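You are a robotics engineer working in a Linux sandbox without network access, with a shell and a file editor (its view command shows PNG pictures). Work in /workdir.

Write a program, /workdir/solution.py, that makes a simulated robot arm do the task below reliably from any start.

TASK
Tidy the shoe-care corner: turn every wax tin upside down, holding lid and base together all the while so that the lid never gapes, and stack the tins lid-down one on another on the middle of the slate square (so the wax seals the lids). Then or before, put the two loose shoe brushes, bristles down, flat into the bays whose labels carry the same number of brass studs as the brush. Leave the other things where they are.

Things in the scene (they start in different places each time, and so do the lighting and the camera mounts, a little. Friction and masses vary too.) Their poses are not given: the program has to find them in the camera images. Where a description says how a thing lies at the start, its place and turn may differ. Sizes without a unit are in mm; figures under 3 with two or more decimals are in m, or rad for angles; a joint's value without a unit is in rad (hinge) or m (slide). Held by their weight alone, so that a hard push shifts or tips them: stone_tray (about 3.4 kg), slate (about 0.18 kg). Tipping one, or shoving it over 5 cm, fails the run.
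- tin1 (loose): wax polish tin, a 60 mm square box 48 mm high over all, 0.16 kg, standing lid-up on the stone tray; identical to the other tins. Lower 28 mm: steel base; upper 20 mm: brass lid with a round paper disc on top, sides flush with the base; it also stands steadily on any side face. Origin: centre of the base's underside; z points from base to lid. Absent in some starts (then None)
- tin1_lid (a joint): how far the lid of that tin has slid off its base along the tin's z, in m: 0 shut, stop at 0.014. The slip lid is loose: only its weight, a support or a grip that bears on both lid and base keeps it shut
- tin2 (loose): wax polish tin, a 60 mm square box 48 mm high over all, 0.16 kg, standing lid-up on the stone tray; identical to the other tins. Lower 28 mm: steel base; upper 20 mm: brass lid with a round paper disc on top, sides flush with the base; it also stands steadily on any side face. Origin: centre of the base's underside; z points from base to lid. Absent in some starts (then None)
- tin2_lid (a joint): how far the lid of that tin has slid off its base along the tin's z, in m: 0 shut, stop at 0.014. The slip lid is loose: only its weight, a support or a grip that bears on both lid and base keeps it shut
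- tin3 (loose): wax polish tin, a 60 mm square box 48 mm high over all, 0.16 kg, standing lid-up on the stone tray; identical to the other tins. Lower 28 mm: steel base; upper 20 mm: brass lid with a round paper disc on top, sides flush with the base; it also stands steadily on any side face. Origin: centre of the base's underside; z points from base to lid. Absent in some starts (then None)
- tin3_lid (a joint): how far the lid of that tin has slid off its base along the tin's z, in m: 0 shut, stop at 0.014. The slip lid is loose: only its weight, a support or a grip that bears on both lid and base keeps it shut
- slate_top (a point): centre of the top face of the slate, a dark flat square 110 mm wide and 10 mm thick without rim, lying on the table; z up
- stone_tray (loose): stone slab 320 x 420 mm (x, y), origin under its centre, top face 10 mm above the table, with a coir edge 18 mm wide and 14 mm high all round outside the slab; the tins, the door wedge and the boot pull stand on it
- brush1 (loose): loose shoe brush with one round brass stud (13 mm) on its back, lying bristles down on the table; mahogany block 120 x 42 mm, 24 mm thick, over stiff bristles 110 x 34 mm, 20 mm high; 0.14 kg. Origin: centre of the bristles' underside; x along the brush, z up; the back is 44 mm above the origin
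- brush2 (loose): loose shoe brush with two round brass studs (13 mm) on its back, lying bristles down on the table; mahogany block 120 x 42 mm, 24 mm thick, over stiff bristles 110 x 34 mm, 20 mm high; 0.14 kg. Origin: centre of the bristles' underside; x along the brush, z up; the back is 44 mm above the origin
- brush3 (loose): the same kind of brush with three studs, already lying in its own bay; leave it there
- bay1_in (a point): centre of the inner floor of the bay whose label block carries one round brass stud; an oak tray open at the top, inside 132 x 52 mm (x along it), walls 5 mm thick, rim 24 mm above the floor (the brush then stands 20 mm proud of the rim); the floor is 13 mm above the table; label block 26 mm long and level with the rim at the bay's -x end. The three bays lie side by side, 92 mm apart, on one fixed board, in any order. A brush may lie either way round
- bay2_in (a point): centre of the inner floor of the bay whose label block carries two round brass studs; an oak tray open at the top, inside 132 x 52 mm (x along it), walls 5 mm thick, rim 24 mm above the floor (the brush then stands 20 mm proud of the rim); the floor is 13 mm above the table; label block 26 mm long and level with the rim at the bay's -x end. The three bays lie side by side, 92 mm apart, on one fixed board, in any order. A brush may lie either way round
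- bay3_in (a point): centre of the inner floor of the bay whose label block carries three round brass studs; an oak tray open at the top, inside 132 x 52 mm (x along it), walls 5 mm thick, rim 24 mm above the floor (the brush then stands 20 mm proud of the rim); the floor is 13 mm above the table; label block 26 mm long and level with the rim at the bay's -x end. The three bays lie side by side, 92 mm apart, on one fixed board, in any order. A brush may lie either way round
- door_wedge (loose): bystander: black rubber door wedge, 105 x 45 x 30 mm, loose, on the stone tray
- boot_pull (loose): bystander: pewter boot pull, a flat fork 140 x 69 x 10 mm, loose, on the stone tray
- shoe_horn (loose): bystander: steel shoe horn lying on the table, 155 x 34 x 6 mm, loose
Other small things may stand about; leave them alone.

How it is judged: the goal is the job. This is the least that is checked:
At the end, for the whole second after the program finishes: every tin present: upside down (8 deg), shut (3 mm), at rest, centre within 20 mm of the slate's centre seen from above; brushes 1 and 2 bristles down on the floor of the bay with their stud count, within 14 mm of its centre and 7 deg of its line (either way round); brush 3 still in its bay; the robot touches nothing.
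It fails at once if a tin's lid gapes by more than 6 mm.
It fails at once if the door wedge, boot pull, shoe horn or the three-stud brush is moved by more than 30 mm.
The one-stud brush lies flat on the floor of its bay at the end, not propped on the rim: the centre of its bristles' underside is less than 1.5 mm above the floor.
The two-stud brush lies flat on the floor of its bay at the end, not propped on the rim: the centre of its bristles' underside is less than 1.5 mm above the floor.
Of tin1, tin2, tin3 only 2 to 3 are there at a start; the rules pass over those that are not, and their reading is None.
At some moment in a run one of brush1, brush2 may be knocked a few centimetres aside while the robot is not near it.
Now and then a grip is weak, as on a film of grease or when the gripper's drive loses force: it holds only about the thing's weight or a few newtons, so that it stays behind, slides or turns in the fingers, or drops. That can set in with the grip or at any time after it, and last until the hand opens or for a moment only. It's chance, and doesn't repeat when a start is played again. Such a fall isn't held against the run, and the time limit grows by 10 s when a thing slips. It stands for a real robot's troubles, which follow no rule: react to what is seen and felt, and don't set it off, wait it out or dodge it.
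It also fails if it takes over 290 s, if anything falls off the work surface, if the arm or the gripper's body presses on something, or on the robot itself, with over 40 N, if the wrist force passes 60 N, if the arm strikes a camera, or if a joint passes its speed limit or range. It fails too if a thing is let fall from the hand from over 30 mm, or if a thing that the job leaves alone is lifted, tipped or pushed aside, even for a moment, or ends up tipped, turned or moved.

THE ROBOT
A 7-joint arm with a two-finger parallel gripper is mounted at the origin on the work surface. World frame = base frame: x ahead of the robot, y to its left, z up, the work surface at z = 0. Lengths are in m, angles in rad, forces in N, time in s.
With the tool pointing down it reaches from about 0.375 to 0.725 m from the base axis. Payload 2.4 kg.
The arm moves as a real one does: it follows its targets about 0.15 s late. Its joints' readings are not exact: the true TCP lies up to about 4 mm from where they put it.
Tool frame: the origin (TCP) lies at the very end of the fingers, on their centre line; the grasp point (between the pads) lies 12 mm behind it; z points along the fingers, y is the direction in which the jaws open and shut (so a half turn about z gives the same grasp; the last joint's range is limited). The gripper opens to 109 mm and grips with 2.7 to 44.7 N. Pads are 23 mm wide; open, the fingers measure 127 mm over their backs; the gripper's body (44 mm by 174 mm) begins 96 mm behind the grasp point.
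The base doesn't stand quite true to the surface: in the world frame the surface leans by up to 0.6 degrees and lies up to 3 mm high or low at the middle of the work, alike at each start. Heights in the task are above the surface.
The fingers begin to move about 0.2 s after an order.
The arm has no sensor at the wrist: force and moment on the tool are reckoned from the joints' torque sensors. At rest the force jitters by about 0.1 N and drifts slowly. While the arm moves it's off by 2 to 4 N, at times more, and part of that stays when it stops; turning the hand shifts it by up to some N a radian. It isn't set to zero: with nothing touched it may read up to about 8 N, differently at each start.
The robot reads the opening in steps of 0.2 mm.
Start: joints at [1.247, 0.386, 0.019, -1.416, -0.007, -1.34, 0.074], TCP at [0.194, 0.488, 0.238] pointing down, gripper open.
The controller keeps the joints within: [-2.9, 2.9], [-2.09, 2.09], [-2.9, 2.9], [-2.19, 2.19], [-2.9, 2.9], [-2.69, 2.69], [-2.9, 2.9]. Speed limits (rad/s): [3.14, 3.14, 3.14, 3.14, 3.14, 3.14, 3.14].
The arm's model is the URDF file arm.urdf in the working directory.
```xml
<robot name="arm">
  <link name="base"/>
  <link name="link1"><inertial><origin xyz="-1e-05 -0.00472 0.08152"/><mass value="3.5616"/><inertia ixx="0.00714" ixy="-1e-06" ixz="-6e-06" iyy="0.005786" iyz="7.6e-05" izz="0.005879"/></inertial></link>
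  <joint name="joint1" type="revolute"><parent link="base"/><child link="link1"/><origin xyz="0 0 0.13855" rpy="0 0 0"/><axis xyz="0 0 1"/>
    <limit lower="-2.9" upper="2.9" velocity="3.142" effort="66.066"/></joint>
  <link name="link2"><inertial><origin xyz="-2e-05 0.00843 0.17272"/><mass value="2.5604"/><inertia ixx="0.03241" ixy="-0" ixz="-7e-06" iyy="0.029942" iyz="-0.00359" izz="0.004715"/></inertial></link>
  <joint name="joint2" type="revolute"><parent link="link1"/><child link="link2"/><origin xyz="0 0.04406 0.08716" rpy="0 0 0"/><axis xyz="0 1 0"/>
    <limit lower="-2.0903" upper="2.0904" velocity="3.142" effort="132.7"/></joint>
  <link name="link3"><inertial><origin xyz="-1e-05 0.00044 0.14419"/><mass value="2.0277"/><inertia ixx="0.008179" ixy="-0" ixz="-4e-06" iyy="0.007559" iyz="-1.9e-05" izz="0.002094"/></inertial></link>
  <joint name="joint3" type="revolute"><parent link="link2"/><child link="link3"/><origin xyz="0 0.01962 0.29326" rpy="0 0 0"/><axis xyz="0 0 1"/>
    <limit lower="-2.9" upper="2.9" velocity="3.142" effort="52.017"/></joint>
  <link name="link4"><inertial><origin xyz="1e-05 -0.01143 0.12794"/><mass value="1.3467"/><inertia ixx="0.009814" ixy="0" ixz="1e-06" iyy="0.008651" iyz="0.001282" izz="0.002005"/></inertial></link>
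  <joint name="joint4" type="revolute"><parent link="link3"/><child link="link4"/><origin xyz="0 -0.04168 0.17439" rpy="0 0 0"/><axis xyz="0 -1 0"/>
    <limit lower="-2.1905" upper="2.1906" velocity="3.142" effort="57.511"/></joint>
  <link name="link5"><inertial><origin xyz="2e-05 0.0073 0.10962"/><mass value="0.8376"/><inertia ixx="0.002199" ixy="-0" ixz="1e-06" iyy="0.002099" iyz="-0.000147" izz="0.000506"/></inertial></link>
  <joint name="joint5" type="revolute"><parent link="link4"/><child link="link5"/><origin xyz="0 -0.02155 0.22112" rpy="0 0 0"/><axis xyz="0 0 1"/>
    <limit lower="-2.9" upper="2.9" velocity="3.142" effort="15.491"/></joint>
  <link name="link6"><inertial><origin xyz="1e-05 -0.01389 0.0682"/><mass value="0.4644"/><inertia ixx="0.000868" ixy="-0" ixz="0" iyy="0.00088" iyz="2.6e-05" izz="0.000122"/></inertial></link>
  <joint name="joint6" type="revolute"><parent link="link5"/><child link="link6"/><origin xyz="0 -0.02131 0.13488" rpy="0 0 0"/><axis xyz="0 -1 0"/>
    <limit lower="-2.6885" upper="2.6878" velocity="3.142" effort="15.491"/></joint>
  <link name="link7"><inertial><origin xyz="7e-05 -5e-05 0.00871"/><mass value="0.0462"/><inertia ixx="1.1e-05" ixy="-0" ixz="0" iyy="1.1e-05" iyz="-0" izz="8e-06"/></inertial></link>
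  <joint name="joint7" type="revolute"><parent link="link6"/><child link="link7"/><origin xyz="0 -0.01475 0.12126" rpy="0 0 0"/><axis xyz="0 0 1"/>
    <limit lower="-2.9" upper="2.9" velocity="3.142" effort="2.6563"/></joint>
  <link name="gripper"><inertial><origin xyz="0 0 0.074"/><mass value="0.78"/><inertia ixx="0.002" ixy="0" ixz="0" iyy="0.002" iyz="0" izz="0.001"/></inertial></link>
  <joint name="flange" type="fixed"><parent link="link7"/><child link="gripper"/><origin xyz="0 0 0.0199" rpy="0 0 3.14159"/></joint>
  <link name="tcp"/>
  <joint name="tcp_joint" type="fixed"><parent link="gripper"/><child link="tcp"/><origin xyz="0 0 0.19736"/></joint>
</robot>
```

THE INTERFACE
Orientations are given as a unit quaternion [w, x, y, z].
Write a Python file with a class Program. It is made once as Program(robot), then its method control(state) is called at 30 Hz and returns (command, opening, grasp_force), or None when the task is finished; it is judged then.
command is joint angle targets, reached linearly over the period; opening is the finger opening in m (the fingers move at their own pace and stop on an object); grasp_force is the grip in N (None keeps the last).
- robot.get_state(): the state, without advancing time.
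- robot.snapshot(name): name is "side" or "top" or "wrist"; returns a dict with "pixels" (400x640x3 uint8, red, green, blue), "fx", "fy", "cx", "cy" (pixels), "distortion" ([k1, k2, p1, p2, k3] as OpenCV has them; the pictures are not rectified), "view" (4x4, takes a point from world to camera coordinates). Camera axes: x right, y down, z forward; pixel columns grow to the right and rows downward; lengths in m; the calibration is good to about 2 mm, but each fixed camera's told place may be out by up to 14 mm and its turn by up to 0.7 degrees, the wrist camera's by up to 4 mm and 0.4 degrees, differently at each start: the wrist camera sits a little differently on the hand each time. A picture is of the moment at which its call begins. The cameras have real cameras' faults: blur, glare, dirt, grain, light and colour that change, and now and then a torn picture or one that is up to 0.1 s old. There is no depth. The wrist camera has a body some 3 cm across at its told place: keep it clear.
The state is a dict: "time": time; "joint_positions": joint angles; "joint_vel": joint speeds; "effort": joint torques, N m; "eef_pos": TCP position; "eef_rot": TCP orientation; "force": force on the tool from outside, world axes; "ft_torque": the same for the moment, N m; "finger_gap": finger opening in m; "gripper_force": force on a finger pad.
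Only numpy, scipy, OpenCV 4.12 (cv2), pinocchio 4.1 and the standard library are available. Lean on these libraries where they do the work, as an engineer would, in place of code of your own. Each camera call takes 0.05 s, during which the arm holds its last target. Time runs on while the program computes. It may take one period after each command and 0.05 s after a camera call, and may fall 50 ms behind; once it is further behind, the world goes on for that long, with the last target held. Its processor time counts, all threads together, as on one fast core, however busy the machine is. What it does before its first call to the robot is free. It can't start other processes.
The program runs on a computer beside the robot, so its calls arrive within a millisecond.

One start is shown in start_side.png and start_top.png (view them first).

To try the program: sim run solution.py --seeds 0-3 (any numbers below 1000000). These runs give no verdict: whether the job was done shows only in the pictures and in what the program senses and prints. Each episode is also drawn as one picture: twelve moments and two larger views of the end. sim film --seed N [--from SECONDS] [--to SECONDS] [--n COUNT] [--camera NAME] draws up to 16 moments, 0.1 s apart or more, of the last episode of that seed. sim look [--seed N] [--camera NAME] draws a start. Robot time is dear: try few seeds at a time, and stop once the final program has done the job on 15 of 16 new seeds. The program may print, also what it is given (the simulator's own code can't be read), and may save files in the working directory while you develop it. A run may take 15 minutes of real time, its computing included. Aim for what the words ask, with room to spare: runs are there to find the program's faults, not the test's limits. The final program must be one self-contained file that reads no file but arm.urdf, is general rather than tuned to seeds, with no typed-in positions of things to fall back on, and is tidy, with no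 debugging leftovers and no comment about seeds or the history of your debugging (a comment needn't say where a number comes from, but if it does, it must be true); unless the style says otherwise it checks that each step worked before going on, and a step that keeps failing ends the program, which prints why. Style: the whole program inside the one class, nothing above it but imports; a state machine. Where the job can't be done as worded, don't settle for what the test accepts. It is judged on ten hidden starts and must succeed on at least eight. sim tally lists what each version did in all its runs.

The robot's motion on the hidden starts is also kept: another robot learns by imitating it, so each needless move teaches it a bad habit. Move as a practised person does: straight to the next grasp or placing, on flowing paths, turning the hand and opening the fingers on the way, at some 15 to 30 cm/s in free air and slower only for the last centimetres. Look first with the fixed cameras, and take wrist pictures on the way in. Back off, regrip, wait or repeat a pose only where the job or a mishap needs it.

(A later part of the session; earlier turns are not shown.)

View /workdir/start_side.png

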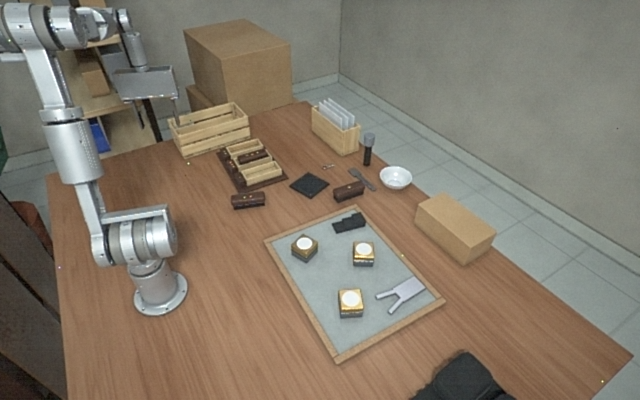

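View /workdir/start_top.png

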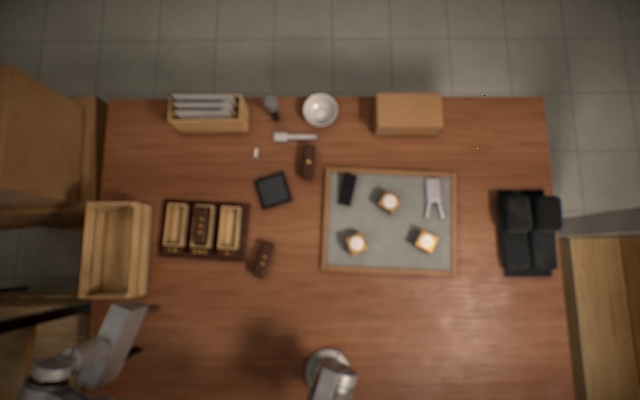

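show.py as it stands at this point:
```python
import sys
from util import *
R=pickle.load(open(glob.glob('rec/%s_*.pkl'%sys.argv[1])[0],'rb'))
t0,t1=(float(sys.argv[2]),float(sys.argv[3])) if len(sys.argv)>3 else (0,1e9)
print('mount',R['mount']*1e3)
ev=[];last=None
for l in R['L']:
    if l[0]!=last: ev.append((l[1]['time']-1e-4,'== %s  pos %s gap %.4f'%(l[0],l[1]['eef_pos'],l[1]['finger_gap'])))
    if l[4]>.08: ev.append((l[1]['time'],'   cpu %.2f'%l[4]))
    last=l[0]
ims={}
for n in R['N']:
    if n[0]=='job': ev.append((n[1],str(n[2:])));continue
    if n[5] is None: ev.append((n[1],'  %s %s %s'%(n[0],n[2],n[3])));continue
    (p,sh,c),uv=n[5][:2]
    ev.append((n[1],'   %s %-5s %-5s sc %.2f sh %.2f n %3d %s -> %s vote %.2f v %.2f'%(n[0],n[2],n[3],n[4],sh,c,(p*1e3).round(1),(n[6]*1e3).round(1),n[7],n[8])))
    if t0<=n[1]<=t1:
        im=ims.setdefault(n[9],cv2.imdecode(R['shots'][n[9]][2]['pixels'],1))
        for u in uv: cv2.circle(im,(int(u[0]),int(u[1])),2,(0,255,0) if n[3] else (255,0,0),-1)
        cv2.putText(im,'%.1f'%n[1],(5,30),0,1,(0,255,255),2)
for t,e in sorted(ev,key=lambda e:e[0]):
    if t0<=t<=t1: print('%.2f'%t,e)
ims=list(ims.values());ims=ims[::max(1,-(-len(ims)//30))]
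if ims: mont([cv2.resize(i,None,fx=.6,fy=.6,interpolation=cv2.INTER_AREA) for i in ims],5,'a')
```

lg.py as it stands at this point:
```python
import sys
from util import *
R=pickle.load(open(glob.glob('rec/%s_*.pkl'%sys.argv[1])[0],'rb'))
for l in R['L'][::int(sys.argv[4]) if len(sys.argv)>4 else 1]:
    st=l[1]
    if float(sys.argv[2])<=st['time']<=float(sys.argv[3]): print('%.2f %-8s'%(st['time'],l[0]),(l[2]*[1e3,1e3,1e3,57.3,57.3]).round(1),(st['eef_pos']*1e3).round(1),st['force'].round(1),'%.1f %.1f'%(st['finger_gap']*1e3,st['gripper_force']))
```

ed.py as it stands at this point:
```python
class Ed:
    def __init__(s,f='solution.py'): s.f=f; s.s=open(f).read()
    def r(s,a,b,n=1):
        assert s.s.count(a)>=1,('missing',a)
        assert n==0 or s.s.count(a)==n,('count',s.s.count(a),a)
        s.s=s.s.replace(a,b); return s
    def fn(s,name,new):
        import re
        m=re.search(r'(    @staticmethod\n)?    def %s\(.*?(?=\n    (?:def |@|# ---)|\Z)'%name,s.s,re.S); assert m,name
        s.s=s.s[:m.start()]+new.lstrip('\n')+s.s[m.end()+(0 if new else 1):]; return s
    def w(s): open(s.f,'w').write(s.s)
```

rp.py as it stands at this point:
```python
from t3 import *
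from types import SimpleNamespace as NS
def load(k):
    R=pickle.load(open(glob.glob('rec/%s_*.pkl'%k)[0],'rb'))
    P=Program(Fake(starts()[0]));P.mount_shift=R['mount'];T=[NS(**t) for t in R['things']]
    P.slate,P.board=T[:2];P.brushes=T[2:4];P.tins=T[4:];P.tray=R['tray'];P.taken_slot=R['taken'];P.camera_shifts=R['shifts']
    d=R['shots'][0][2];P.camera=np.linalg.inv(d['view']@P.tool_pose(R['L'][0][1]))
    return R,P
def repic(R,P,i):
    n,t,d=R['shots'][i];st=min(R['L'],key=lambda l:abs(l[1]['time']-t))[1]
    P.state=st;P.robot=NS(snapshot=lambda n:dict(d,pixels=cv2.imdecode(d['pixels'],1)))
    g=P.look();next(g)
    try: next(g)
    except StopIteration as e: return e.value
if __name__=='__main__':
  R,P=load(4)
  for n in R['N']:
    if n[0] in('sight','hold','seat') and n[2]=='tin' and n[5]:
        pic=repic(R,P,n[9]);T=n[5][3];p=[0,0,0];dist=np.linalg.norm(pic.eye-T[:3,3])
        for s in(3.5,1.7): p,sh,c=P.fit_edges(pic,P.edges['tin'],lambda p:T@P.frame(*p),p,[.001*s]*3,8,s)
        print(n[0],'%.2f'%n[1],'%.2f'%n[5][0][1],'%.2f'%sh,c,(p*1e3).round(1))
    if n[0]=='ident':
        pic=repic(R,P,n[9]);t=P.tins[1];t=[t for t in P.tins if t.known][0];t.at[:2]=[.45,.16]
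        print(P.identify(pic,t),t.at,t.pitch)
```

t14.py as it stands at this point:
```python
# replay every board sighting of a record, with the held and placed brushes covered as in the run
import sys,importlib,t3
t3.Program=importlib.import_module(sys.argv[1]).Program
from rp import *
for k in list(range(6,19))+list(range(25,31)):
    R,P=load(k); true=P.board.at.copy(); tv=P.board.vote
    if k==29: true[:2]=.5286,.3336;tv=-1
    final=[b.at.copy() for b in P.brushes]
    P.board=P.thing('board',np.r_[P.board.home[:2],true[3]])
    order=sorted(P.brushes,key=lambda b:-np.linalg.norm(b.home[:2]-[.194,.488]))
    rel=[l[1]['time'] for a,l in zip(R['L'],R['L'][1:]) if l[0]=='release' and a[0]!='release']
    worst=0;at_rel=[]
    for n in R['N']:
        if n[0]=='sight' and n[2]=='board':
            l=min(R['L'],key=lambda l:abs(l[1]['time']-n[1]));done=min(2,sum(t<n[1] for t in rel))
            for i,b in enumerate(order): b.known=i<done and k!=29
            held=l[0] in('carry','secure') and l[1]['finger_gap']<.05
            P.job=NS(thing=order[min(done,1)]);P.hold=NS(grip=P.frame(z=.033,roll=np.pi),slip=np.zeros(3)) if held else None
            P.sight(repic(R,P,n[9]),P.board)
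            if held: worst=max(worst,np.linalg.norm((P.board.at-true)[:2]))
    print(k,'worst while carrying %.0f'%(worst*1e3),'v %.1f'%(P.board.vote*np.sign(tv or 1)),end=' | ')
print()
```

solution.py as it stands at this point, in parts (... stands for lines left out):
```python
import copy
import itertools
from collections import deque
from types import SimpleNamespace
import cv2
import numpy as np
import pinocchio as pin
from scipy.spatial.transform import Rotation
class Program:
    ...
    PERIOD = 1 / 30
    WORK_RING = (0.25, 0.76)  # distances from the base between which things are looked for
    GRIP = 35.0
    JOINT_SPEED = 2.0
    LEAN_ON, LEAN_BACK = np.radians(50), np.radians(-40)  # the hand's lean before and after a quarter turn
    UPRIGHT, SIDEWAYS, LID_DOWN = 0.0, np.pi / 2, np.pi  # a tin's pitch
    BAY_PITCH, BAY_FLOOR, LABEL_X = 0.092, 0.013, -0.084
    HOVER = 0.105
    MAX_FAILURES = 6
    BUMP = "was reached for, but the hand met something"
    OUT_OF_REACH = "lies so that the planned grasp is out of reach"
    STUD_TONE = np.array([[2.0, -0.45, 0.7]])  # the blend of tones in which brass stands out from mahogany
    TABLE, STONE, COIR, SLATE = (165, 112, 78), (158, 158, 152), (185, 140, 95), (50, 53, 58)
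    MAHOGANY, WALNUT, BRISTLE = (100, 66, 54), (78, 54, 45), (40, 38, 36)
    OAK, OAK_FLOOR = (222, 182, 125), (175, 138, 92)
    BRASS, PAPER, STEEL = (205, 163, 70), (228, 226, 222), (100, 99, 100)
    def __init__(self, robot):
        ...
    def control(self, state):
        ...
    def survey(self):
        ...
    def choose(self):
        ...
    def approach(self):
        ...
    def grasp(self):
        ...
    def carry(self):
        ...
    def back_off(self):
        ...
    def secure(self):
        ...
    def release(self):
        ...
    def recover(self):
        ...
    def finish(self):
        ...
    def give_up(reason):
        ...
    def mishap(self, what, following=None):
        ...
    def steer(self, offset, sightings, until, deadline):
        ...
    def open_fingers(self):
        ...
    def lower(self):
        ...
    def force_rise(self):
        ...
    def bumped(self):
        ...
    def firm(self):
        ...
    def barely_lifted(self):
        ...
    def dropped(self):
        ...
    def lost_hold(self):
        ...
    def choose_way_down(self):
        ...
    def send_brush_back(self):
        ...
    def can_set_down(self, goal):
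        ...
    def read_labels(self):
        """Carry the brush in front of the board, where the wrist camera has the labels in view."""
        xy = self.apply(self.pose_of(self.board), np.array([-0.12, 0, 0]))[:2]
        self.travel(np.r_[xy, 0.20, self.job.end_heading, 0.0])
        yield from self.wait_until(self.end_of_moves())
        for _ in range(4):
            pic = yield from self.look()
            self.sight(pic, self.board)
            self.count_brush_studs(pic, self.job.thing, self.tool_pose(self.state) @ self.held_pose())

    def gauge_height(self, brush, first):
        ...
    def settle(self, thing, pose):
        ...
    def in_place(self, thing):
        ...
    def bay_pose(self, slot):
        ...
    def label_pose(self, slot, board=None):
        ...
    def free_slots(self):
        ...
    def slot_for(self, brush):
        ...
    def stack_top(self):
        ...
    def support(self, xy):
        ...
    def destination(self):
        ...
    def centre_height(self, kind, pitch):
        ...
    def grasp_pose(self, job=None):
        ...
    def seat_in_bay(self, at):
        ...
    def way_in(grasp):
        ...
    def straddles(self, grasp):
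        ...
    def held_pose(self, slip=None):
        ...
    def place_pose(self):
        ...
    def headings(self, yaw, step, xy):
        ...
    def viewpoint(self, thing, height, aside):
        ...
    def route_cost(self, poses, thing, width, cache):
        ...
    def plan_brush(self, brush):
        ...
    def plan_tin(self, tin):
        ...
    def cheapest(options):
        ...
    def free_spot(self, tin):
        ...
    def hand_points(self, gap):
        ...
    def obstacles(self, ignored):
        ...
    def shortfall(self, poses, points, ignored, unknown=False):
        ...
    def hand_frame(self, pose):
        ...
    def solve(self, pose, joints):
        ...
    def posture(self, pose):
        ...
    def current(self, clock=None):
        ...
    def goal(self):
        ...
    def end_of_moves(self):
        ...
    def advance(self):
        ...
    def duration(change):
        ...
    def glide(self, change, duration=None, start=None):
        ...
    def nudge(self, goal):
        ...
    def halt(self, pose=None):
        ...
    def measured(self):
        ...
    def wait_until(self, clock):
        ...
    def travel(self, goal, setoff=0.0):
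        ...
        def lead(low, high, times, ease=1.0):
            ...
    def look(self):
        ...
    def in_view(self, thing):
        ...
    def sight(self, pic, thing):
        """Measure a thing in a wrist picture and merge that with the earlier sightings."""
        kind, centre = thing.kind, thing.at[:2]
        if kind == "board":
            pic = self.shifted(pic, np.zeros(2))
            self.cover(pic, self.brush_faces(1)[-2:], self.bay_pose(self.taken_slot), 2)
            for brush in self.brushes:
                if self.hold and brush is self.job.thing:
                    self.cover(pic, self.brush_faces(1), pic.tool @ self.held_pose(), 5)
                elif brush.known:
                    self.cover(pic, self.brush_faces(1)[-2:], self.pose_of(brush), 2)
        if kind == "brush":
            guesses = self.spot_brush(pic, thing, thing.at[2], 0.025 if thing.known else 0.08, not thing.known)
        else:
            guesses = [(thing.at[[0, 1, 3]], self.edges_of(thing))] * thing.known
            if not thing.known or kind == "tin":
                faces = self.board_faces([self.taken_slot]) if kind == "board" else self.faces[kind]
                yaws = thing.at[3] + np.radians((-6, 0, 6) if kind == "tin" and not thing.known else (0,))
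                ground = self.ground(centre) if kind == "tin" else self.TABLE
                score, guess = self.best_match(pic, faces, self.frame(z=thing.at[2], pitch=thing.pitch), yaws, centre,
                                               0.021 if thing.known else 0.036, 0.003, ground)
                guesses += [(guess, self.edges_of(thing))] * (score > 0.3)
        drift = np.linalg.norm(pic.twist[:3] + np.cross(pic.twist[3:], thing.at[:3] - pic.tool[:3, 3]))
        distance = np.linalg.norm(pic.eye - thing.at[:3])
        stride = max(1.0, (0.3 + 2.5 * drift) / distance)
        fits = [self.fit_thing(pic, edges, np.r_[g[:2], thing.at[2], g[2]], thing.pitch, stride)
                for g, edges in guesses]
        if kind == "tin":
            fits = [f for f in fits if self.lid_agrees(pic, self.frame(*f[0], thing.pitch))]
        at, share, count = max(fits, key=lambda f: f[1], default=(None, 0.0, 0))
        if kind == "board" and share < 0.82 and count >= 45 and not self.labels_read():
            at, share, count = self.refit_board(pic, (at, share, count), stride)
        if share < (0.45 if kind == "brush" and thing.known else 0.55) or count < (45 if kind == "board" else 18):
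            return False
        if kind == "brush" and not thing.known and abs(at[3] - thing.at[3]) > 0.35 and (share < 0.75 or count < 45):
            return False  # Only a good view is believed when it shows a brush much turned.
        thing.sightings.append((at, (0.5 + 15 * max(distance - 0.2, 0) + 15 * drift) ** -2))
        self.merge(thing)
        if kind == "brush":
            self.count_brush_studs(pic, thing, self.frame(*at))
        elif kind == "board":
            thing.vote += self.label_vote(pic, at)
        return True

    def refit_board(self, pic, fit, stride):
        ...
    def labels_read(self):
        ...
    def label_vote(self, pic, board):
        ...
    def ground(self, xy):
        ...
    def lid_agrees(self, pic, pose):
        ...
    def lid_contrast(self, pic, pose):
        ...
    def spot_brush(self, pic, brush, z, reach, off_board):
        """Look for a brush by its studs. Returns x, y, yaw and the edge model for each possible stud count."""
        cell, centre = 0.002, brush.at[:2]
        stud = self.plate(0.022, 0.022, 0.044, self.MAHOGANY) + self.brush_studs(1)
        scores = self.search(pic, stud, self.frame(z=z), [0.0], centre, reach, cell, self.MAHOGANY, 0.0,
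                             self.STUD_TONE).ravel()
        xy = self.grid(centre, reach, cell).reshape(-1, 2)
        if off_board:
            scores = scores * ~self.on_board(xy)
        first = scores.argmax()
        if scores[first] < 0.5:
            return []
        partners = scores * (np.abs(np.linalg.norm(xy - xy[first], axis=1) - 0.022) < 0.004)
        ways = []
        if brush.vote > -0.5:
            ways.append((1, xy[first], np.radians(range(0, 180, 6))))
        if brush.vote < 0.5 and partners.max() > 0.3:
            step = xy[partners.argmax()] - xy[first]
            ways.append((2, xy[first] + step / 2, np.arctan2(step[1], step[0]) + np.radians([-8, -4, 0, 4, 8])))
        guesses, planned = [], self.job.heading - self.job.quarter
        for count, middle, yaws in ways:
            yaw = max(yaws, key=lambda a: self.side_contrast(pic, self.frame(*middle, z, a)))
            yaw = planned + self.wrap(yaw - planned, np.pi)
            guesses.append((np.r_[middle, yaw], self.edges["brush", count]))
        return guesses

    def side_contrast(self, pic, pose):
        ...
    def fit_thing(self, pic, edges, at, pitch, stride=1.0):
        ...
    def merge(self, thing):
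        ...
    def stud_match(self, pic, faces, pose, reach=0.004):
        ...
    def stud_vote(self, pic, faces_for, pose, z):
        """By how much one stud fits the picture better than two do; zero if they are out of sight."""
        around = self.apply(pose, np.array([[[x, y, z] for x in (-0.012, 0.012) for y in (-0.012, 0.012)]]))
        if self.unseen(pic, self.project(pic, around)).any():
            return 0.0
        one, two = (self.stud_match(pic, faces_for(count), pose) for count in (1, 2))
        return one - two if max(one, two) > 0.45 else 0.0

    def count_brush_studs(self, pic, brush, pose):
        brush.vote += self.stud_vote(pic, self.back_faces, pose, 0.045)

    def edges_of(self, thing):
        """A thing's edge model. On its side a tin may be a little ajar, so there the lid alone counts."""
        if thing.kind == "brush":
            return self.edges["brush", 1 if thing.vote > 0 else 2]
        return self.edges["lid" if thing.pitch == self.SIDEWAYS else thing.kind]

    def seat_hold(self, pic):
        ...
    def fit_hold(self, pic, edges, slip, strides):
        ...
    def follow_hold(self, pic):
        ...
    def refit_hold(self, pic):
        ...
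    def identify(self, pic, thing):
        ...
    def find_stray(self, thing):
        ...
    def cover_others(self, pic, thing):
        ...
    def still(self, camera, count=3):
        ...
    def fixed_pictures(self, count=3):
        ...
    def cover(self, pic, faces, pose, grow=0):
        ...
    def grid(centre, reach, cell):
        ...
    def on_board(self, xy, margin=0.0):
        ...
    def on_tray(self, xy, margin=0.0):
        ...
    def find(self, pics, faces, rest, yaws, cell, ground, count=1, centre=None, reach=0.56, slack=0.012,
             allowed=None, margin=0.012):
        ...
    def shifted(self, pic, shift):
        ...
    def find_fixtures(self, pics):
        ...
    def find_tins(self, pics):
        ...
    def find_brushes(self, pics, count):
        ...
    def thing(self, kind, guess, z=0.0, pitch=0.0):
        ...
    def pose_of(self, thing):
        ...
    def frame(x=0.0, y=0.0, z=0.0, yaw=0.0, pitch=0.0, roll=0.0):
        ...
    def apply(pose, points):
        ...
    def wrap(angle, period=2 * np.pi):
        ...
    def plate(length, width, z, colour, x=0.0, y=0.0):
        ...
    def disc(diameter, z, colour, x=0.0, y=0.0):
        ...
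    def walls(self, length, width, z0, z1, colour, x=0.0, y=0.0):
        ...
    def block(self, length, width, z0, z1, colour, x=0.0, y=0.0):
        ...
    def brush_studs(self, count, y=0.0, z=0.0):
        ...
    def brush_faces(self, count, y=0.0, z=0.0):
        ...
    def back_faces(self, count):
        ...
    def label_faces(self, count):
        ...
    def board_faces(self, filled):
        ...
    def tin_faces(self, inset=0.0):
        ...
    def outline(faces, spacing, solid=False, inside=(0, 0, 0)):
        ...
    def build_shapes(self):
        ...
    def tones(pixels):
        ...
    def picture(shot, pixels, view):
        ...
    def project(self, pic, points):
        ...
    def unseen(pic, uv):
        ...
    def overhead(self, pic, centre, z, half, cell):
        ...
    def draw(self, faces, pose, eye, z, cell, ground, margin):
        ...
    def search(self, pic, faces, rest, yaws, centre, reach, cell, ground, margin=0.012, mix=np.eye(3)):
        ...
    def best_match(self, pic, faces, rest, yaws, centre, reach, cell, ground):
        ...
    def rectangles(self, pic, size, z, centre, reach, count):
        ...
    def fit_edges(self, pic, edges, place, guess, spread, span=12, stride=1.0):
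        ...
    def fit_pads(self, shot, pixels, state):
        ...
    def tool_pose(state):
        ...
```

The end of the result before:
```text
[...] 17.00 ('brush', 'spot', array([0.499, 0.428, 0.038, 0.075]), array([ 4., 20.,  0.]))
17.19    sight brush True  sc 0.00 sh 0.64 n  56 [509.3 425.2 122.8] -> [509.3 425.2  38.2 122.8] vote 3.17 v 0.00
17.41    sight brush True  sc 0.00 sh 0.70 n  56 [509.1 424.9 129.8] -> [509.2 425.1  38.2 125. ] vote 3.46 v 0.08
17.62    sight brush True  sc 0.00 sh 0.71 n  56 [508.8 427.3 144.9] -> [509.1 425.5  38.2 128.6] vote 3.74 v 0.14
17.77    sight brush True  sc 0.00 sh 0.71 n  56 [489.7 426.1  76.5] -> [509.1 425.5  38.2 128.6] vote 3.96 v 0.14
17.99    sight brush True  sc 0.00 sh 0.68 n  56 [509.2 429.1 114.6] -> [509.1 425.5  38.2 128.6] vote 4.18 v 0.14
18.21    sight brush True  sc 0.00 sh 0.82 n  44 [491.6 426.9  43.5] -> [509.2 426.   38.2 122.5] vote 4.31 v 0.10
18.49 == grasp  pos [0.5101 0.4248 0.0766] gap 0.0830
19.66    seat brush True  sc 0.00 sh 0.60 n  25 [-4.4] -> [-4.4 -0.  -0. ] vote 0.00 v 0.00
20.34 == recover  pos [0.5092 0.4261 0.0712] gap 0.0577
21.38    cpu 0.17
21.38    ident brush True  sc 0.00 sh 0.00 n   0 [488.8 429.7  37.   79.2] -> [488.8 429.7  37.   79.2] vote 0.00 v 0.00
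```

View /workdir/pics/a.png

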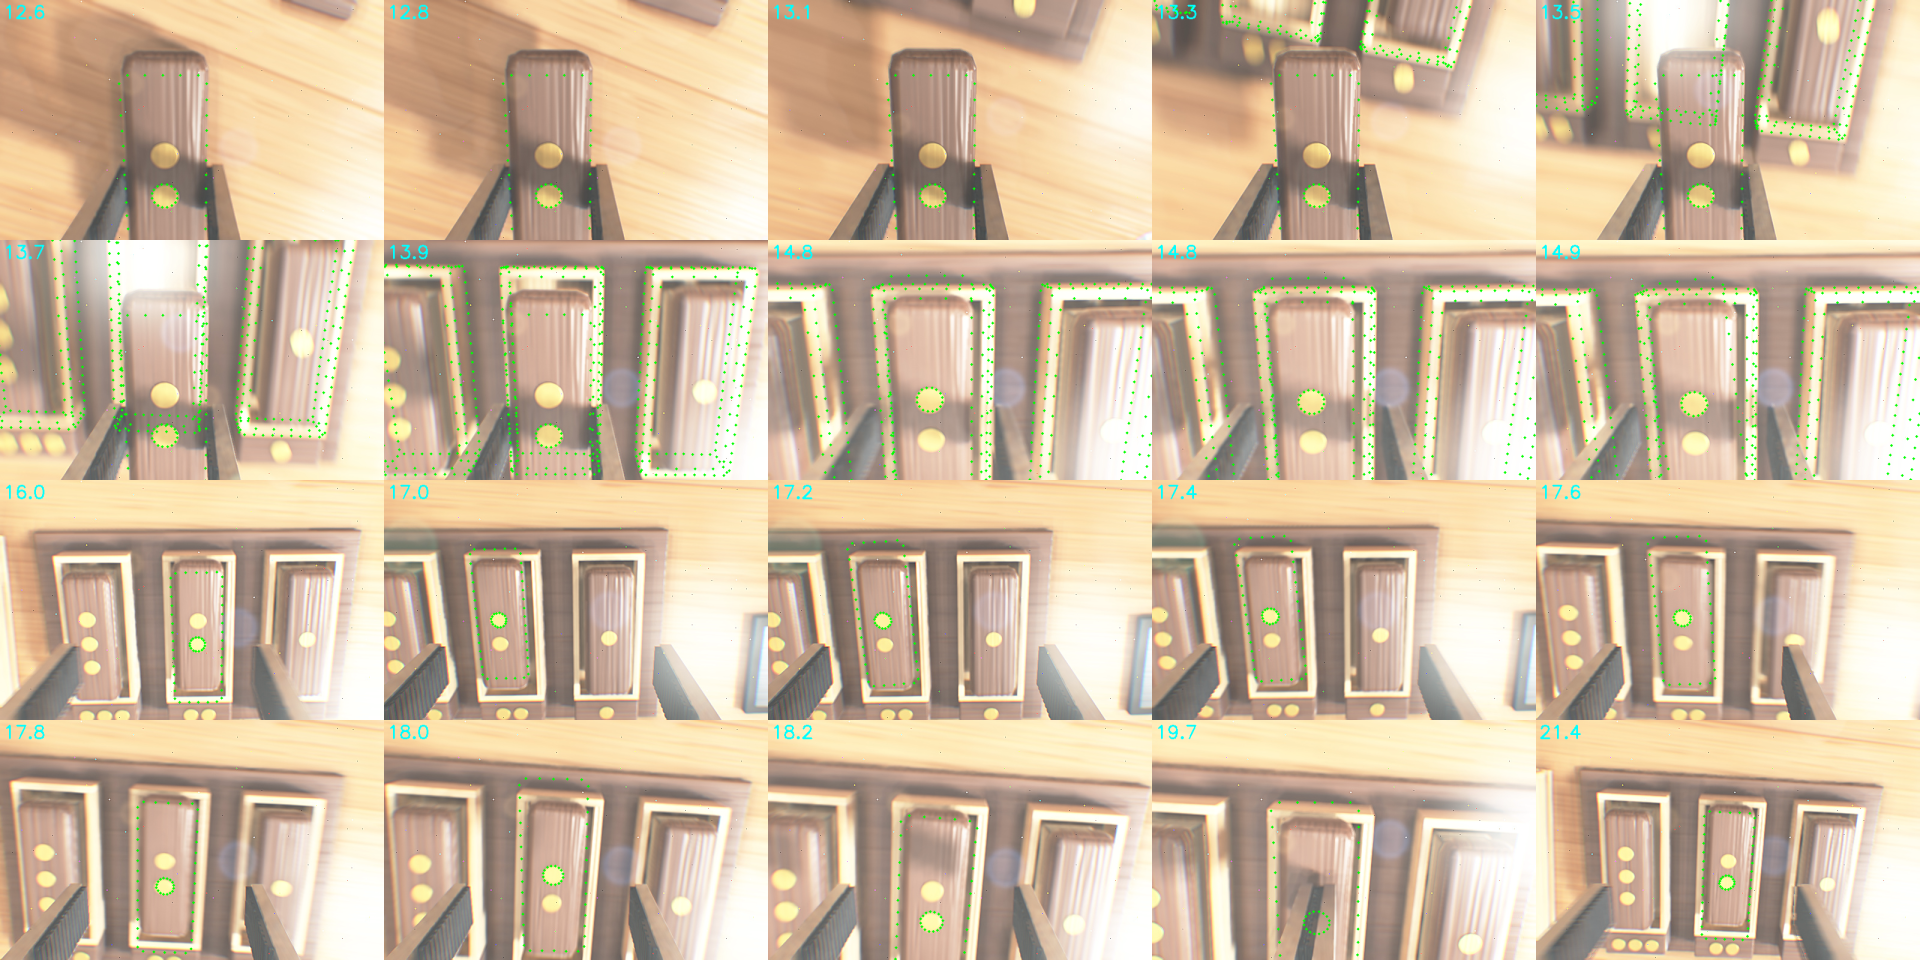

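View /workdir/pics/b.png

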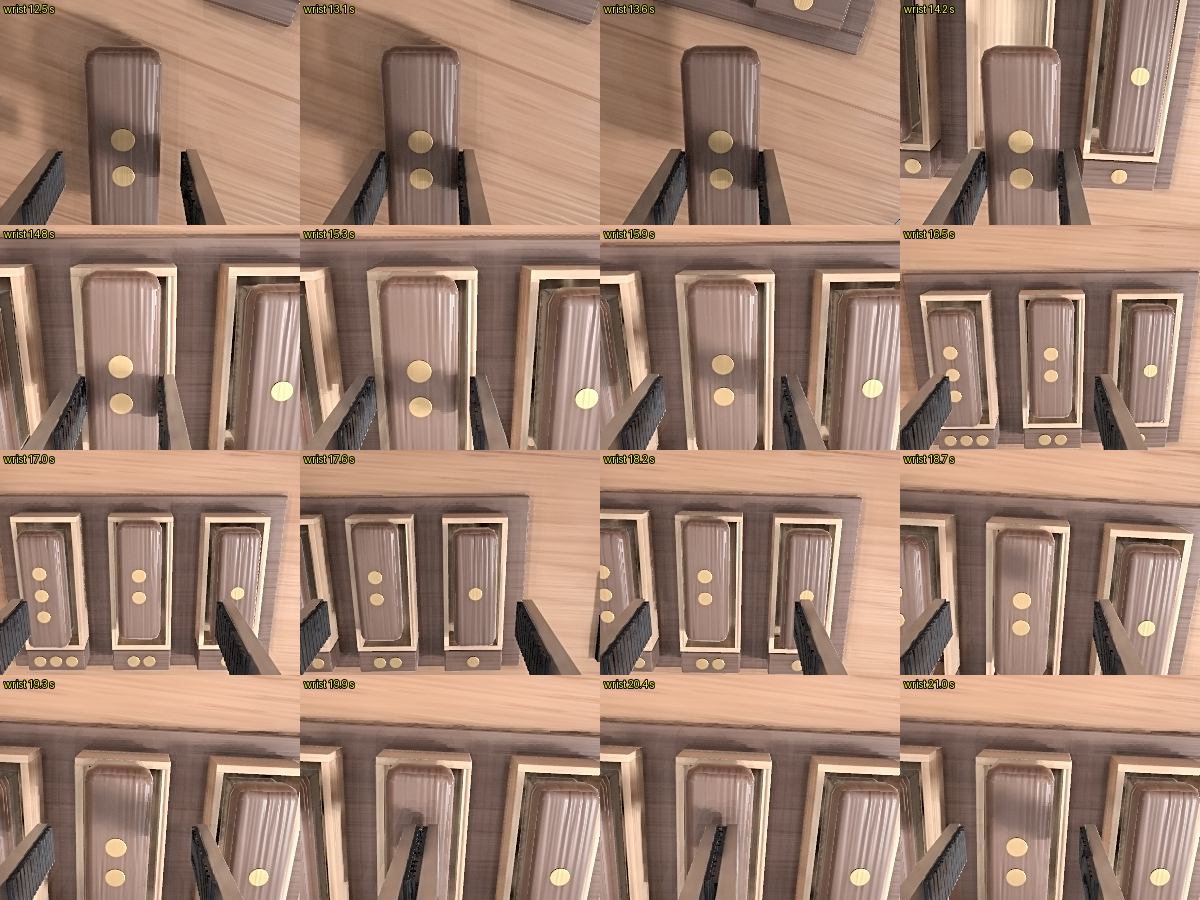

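```bash
cd /workdir && python show.py 31 33 45 | grep -v "sight board" | tail -40; python lg.py 31 43.2 44.3 1
```

View /workdir/pics/a.png

```text
33.93    sight brush True  sc 0.00 sh 0.84 n  56 [478.2 427.8 101.5] -> [499.1 430.9   9.9  80.4] vote 8.14 v 0.26
34.15    sight brush True  sc 0.00 sh 0.79 n  56 [477.1 427.5  87.1] -> [499.1 430.9   9.9  80.4] vote 8.41 v 0.19
34.37    sight brush True  sc 0.00 sh 0.77 n  47 [476.  428.   67.1] -> [476.7 427.8   9.9  78.7] vote 8.65 v 0.14
34.58    sight brush True  sc 0.00 sh 0.84 n  43 [475.7 428.5  53.1] -> [476.  428.2   9.9  63.3] vote 8.87 v 0.10
34.90 == grasp  pos [0.4774 0.4256 0.0477] gap 0.0830
36.00 == carry  pos [0.4765 0.4264 0.046 ] gap 0.0418
36.00    seat brush True  sc 0.00 sh 0.74 n  35 [-0.2] -> [-0.2 -0.  -0. ] vote 0.00 v 34.95
36.25    hold brush True  sc 0.00 sh 0.83 n  36 [-0.4 -0.1 -0.3] -> [-0.2 -0.  -0. ] vote 0.00 v 34.95
36.47    hold brush True  sc 0.00 sh 0.86 n  36 [-0.8 -0.3 -0.9] -> [-0.2 -0.  -0. ] vote 0.00 v 34.95
36.68    hold brush True  sc 0.00 sh 0.72 n  36 [-0.3 -0.1 -0.2] -> [-0.2 -0.  -0. ] vote 0.00 v 34.95
36.90    hold brush True  sc 0.00 sh 0.86 n  35 [  2.9  -0.6 -12.1] -> [ 0.5  2.9 -0. ] vote 0.00 v 35.00
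37.12    hold brush True  sc 0.00 sh 0.83 n  35 [ 0.1 -0.2 -4.5] -> [ 0.5  2.9 -0. ] vote 0.00 v 35.00
37.33    hold brush True  sc 0.00 sh 0.86 n  35 [ 0.  -0.2 -4.8] -> [ 0.5  2.9 -0. ] vote 0.00 v 35.00
38.88 == release  pos [0.2697 0.3353 0.0378] gap 0.0418
39.22 == approach  pos [0.2696 0.3359 0.0371] gap 0.0554
39.22 ('brush', 'bay', array([0.27 , 0.335, 0.   , 0.354]), array([20.,  3.,  0.]))
39.25    sight brush True  sc 0.00 sh 0.89 n  45 [271.2 335.6 341.6] -> [271.2 335.6   0.  341.6] vote 9.32 v 0.01
39.47    sight brush True  sc 0.00 sh 0.89 n  45 [271.1 335.6 344.1] -> [271.1 335.6   0.  342.9] vote 9.81 v 0.01
39.75 == grasp  pos [0.2708 0.3362 0.0336] gap 0.0679
40.22 == carry  pos [0.2712 0.3357 0.033 ] gap 0.0418
40.22    seat brush True  sc 0.00 sh 0.85 n  34 [0.1] -> [0.1 0.  0. ] vote 0.00 v 34.99
40.37 == secure  pos [0.2711 0.3357 0.033 ] gap 0.0418
40.40    hold brush True  sc 0.00 sh 0.85 n  34 [1.5 0.5 1.6] -> [-0.4  1.5  0. ] vote 0.00 v 10.33
40.48    hold brush True  sc 0.00 sh 0.86 n  35 [1.2 0.5 1.4] -> [-0.8  2.7  0. ] vote 0.00 v 9.50
41.27 == approach  pos [0.2719 0.3367 0.0334] gap 0.0556
41.27 ('brush', 'bay', array([0.271, 0.336, 0.   , 0.343]), array([20.,  3.,  0.]))
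41.30    sight brush True  sc 0.00 sh 0.88 n  43 [271.3 335.2 339.1] -> [271.3 335.2   0.  339.1] vote 10.32 v 0.01
41.52    sight brush True  sc 0.00 sh 0.88 n  43 [271.3 335.1 340.2] -> [271.3 335.1   0.  339.7] vote 10.84 v 0.00
41.80 == grasp  pos [0.2715 0.3357 0.0332] gap 0.0679
42.27 == carry  pos [0.2714 0.3353 0.033 ] gap 0.0418
42.27    seat brush True  sc 0.00 sh 0.85 n  34 [0.] -> [0. 0. 0.] vote 0.00 v 34.99
42.52    hold brush True  sc 0.00 sh 0.85 n  34 [1.  0.3 1.9] -> [0. 0. 0.] vote 0.00 v 34.98
42.73    hold brush True  sc 0.00 sh 0.85 n  34 [1.1 0.3 1.8] -> [0. 0. 0.] vote 0.00 v 34.98
42.95    hold brush True  sc 0.00 sh 0.85 n  34 [1.1 0.3 1.8] -> [0. 0. 0.] vote 0.00 v 34.98
43.17    hold brush True  sc 0.00 sh 0.85 n  34 [1.1 0.3 1.7] -> [0. 0. 0.] vote 0.00 v 34.98
43.38    hold brush True  sc 0.00 sh 0.79 n  34 [0.8 0.2 2. ] -> [0. 0. 0.] vote 0.00 v 34.98
43.60    hold brush True  sc 0.00 sh 0.82 n  34 [1.  0.2 1.6] -> [0. 0. 0.] vote 0.00 v 34.98
43.82    hold brush True  sc 0.00 sh 0.82 n  34 [0.9 0.2 1.2] -> [0. 0. 0.] vote 0.00 v 34.98
44.03    hold brush True  sc 0.00 sh 0.79 n  34 [0.9 0.2 1.1] -> [0. 0. 0.] vote 0.00 v 34.98
44.12 == back_off  pos [0.4872 0.3365 0.0909] gap 0.0418
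43.25 carry    [426.9 335.2 106.    7.8   0. ] [377.7 337.4 105.9] [-3.9  0.8  0.5] 41.8 35.0
43.28 carry    [434.8 335.2 106.    7.2   0. ] [386.8 337.5 106.1] [-2.1  0.6  1.3] 41.8 35.0
43.32 carry    [442.3 335.2 106.    6.6   0. ] [394.4 336.5 106.3] [-3.4  0.4  0.9] 41.8 35.0
43.35 carry    [454.3 335.2 106.    5.7   0. ] [402.3 335.9 106.1] [-4.3 -0.8 -0.5] 41.8 35.0
43.38 carry    [464.8 335.2 106.    4.9   0. ] [411.2 335.9 106.1] [-2.4 -0.2 -0.3] 41.8 35.0
43.47 carry    [469.9 335.2 106.    4.5   0. ] [433.8 336.6 106. ] [-2.6  2.4 -0.5] 41.8 35.0
43.50 carry    [474.4 335.2 106.    4.2   0. ] [441.3 335.4 106.1] [-3.1 -0.1  0.5] 41.8 35.0
43.53 carry    [478.2 335.2 106.    3.9   0. ] [447.5 334.2 106.2] [-2.9 -1.   0.9] 41.8 35.0
43.57 carry    [483.2 335.3 106.    3.5   0. ] [452.9 334.1 106. ] [-4.7  0.3  0. ] 41.8 35.0
43.60 carry    [485.9 335.3 105.4   3.3   0. ] [458.8 334.1 105.9] [-4.1  0.3  0.1] 41.8 35.0
43.68 carry    [486.4 335.3 104.3   3.3   0. ] [472.6 334.8 105.9] [-2.7  0.6  0.1] 41.8 35.0
43.72 carry    [486.4 335.3 102.7   3.3   0. ] [475.9 334.6 105.9] [-3.   0.4 -0.1] 41.8 35.0
43.75 carry    [486.4 335.3 100.6   3.3   0. ] [478.7 334.6 105.7] [-2.8  0.9 -0.2] 41.8 35.0
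43.78 carry    [486.4 335.3  96.    3.3   0. ] [481.1 334.7 105.4] [-2.3  0.6  0.5] 41.8 35.0
43.82 carry    [486.4 335.3  90.3   3.3   0. ] [482.8 334.8 104.7] [-2.4  0.9  0.7] 41.8 35.0
43.90 carry    [486.4 335.3  86.8   3.3   0. ] [484.7 335.  101. ] [-2.5  0.1  0.2] 41.8 35.0
43.93 carry    [486.4 335.3  83.    3.3   0. ] [485.4 335.3  99.4] [-2.4 -0.   0.6] 41.8 35.0
43.97 carry    [486.4 335.3  79.2   3.3   0. ] [486.2 335.8  97.7] [-2.   0.1  1.3] 41.8 35.0
44.00 carry    [486.4 335.3  72.6   3.3   0. ] [487.  336.4  95.1] [-0.8  0.4  0.6] 41.8 35.0
44.03 carry    [486.4 335.3  66.3   3.3   0. ] [487.1 336.5  91.9] [-1.6 -0.   0.9] 41.8 35.0
44.12 back_off [487.2 336.5  91.2   3.3   0.2] [487.2 336.5  90.9] [-13.5  -5.7  48.6] 41.8 35.1
```

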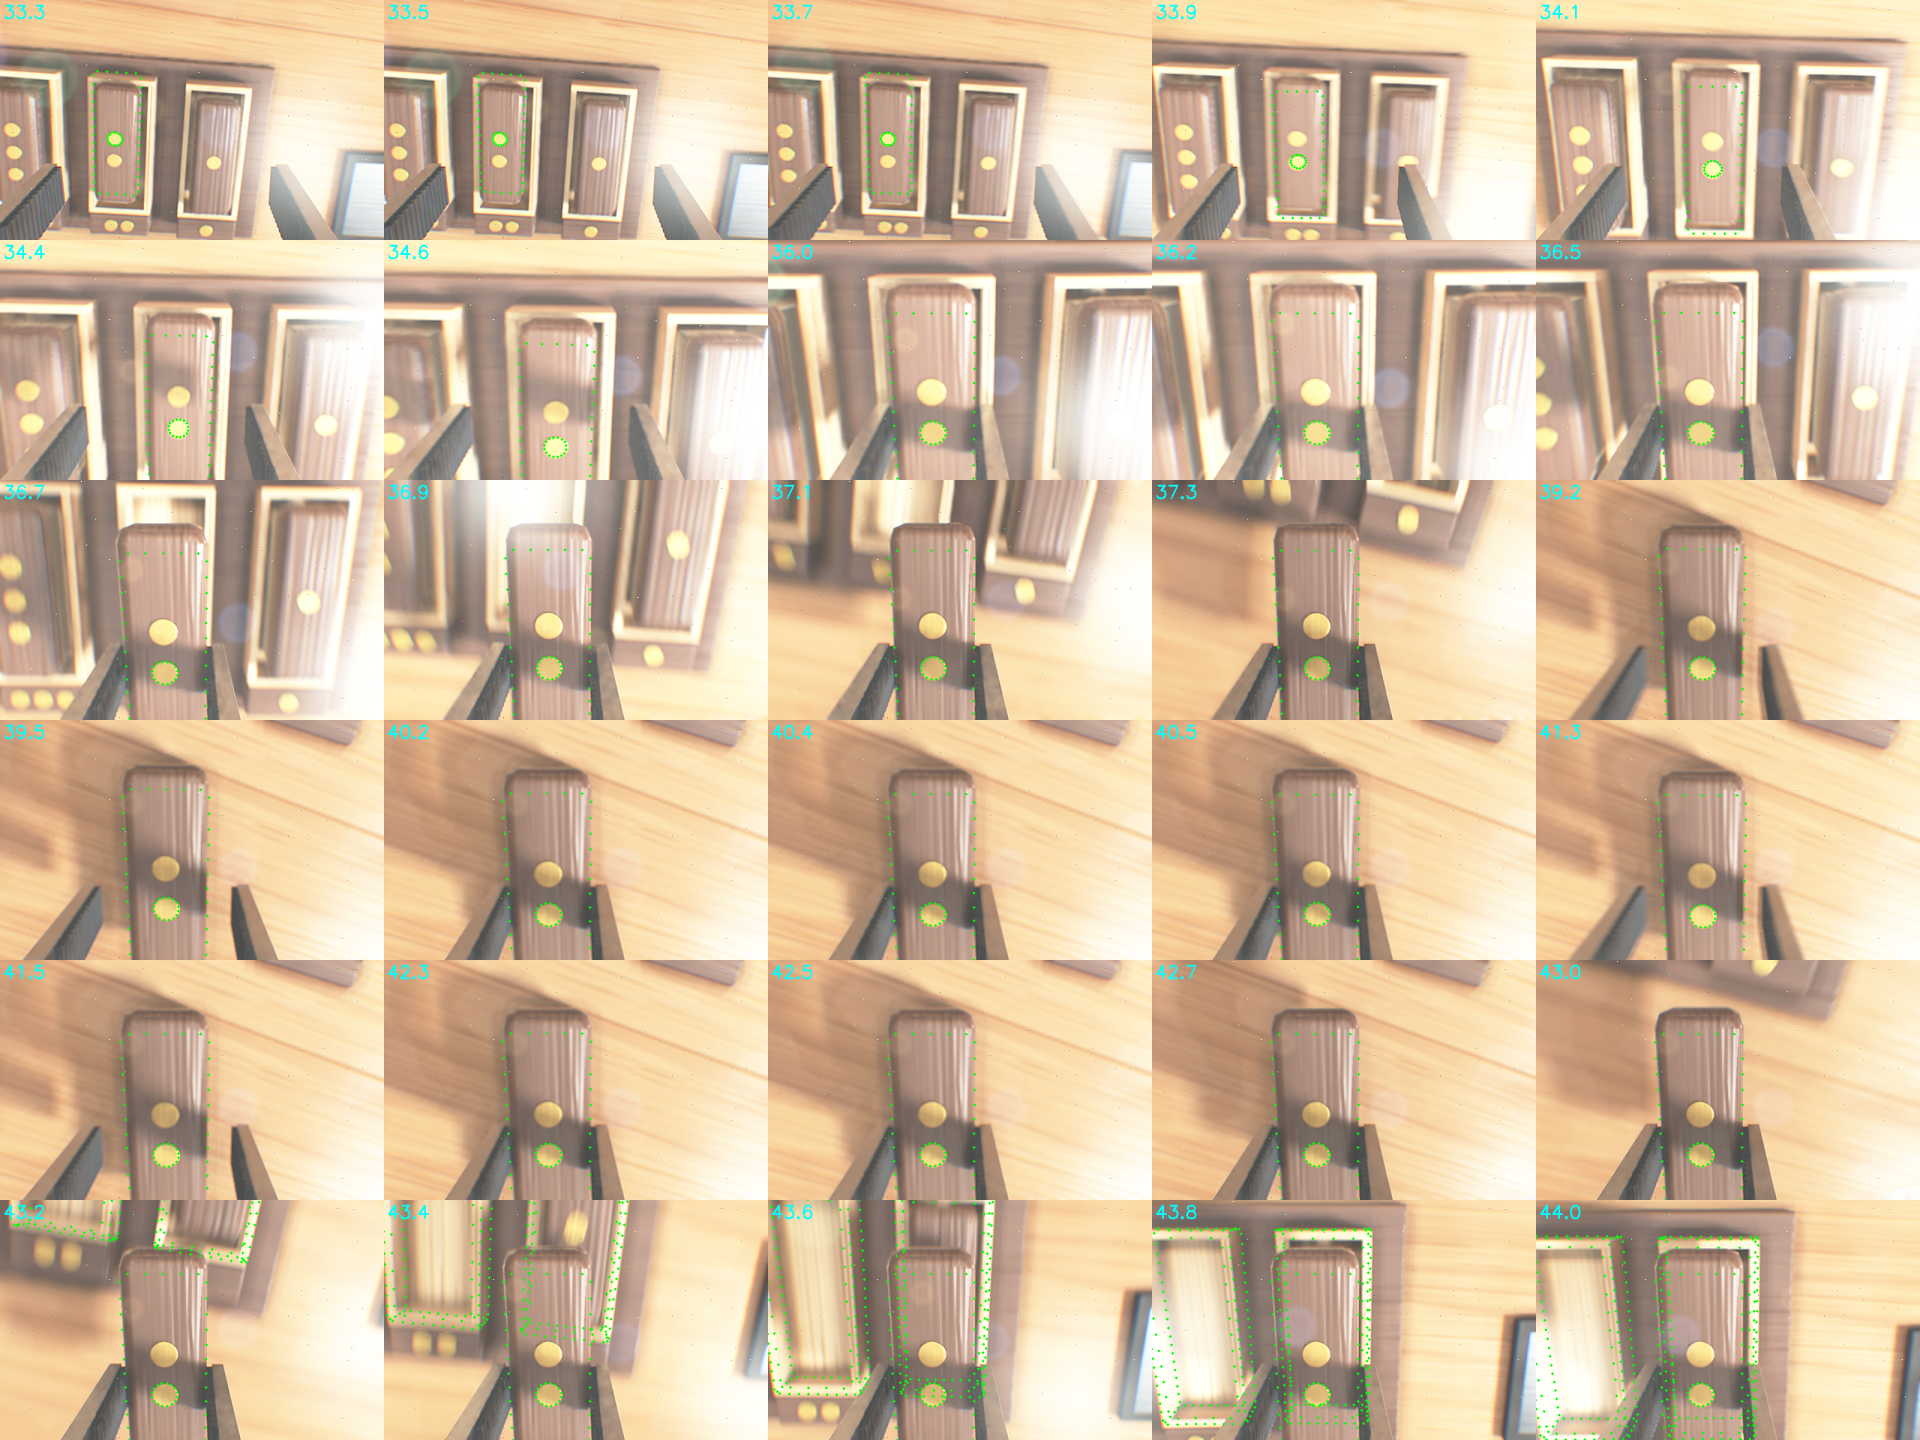

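```bash
cd /workdir && cp solution.py sol_v22.py && cat > e9.py <<'E'
from ed import Ed
e=Ed()
e.fn('slot_for','''
    def brush_vote(self, brush):
        """Positive if the brush seems to be the one with one stud, by its own studs and by the other's."""
        return brush.vote - sum(b.vote for b in self.brushes if b is not brush)

    def slot_for(self, brush):
        """The brush's bay, or None while the studs are in doubt or the other brush lies in that bay."""
        vote = self.brush_vote(brush)
        if min(abs(vote), abs(self.board.vote)) < 0.25:
            return None
        slot = self.free_slots()[int(vote * self.board.vote < 0)]
        middle = self.bay_pose(slot)[:2, 3]
        taken = any(b.done and np.linalg.norm(b.at[:2] - middle) < 0.04 for b in self.brushes if b is not brush)
        return None if taken else slot
''')
e.r('''        ways = []
        if brush.vote > -0.5:''','''        ways, vote = [], self.brush_vote(brush)
        if vote > -0.6:''')
e.r('if brush.vote < 0.5 and partners','if vote < 0.6 and partners')
e.r('1 if thing.vote > 0 else 2]','1 if self.brush_vote(thing) > 0 else 2]')
e.fn('stud_vote','''
    def stud_vote(self, pic, faces_for, pose, z, play=0.0):
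        """By how much one stud fits the picture better than two do; zero if they are out of sight.

        The studs' middle may be as much as play away from pose, along its x.
        """
        length = 0.012 + 1.5 * play
        around = self.apply(pose, np.array([[[x, y, z] for x in (-length, length) for y in (-0.008, 0.008)]]))
        if self.unseen(pic, self.project(pic, around)).any():
            return 0.0
        one, two = (max(self.stud_match(pic, faces_for(count), pose @ self.frame(x)) for x in {-play, 0.0, play})
                    for count in (1, 2))
        return one - two if max(one, two) > 0.45 else 0.0
''')
e.fn('count_brush_studs','''
    def count_brush_studs(self, pic, brush, pose):
        """A pose that was fitted with the wrong count is half a stud spacing off, and must not sway the vote."""
        brush.vote += self.stud_vote(pic, self.back_faces, pose, 0.045, 0.011)
''')
e.w()
E
python e9.py; cat > t15.py <<'E'
# replay the first approach to each brush, each on its own (no help from the other brush's count)
import sys,importlib,t3,time
t3.Program=importlib.import_module(sys.argv[1]).Program
from rp import *
tm=0
for k in list(range(6,19))+list(range(25,32)):
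    R,P=load(k);o=[];seen=[]
    for j in [n for n in R['N'] if n[0]=='job' and n[2]=='brush' and n[3]=='bay']:
        if any(np.linalg.norm(j[4][:2]-s)<.1 for s in seen) or len(seen)==2: continue
        seen.append(j[4][:2]);t1=min(l[1]['time'] for l in R['L'] if l[0]=='grasp' and l[1]['time']>j[1])
        S=[n for n in R['N'] if n[0]=='sight' and n[2]=='brush' and j[1]<n[1]<t1]
        b=P.thing('brush',j[4][[0,1,3]]);P.brushes=[b];P.job=NS(heading=j[4][3],quarter=0.,thing=b);v=[]
        for n in S:
            pic=repic(R,P,n[9]);t=time.process_time();r=P.sight(pic,b);tm=max(tm,time.process_time()-t);v.append('%.1f'%b.vote if r else '-')
        o.append('was %+.0f now [%s] moved %.0f'%(S[-1][7],' '.join(v),1e3*np.linalg.norm(b.at[:2]-S[-1][6][:2])))
    print(k,*o,sep=' | ')
print(tm)
E
python t15.py solution; python t14.py solution
```

```text
6 | was -4 now [-0.3 -0.5 -0.8 -1.1 -1.3 -1.4] moved 0 | was +3 now [0.0 0.3 0.6 0.9 1.0] moved 0
7 | was -4 now [0.0 -0.2 -0.5 -0.8 -1.1 -1.2] moved 0 | was +2 now [0.0 0.2 0.4 0.7 0.8] moved 0
8 | was +4 now [0.0 0.3 0.6 0.9 1.2 1.5 1.8] moved 0 | was -3 now [- -0.2 -0.5 -0.8 -1.0 -1.3] moved 0
9 | was -4 now [0.0 -0.3 -0.5 -0.8 -1.0 -1.3] moved 0 | was +3 now [0.0 0.3 0.5 0.7 0.9] moved 0
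10 | was +4 now [0.2 0.4 0.7 1.0 1.1 1.2] moved 0 | was -3 now [-0.2 -0.5 -0.8 -1.1 -1.2] moved 0
11 | was -4 now [0.0 -0.2 -0.4 -0.6 -0.8 -1.0] moved 0 | was +3 now [- 0.0 0.3 0.5 0.8 1.0] moved 0
12 | was +3 now [0.2 0.5 0.7 0.9 1.0 1.2] moved 0 | was -4 now [-0.1 -0.4 -0.7 -0.9 -1.2 -1.5] moved 0
13 | was -3 now [0.0 -0.2 -0.4 -0.7 -0.9 -0.9] moved 0 | was +4 now [0.0 0.3 0.6 1.0 1.1] moved 0
14 | was -3 now [-0.2 -0.5 -0.7 -0.9 -0.9] moved 0 | was +3 now [- 0.3 0.6 0.9 1.2 1.3] moved 0
15 | was -5 now [0.0 -0.3 -0.5 -0.8 -1.1 -1.4 -1.6] moved 0 | was +4 now [0.0 0.3 0.6 0.9 1.2 1.4] moved 0
16 | was -5 now [-0.3 -0.5 -0.8 -1.0 -1.3 -1.4 -1.5] moved 0 | was +3 now [0.2 0.5 0.8 1.0 1.2] moved 0
17 | was +4 now [0.3 0.6 0.9 1.1 1.4 1.6] moved 0 | was -4 now [-0.3 -0.4 -0.6 -0.9 -1.1 -1.2] moved 0
18 | was -5 now [-0.3 -0.5 -0.8 -1.1 -1.3 -1.4 -1.5] moved 0 | was +3 now [0.0 0.3 0.6 0.8 1.0] moved 0
25 | was +4 now [0.2 0.5 0.7 1.0 1.2 1.2] moved 0 | was -3 now [0.0 -0.3 -0.6 -0.8 -0.9] moved 0
26 | was +3 now [0.0 0.2 0.4 0.7 0.9] moved 0 | was -2 now [- 0.0 0.0 -0.2 -0.4] moved 0
27 | was +4 now [0.1 0.3 0.5 0.8 1.0 1.1 1.1] moved 0 | was -3 now [-0.2 -0.5 -0.8 -1.1 -1.2] moved 0
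28 | was +3 now [0.0 0.1 0.1 0.4 0.5 0.5] moved 0 | was -3 now [- -0.2 -0.3 -0.6 -0.7 -0.8] moved 0
29 | was -3 now [0.0 0.0 -0.2 -0.5 -0.7 -0.9] moved 0
30 | was -4 now [-0.2 -0.4 -0.7 -0.9 -1.2 -1.2 -1.3] moved 0 | was +3 now [0.2 0.5 0.8 1.1 1.2] moved 0
31 | was +4 now [0.2 0.5 0.8 1.0 1.1 1.2] moved 0 | was +2 now [0.0 -0.3 -0.5 -0.8 -0.8] moved 11
0.04020743199999899
6 worst while carrying 1 v 3.4 | 7 worst while carrying 2 v 2.9 | 8 worst while carrying 2 v 2.0 | 9 worst while carrying 4 v 2.8 | 10 worst while carrying 3 v 3.6 | 11 worst while carrying 3 v 2.0 | 12 worst while carrying 1 v 3.5 | 13 worst while carrying 3 v 3.2 | 14 worst while carrying 3 v 2.5 | 15 worst while carrying 1 v 4.9 | 16 worst while carrying 1 v 3.5 | 17 worst while carrying 2 v 1.8 | 18 worst while carrying 1 v 2.6 | 25 worst while carrying 1 v 4.1 | 26 worst while carrying 2 v 2.7 | 27 worst while carrying 2 v 3.7 | 28 worst while carrying 3 v 1.6 | 29 worst while carrying 0 v 27.7 | 30 worst while carrying 1 v 5.7 |
```

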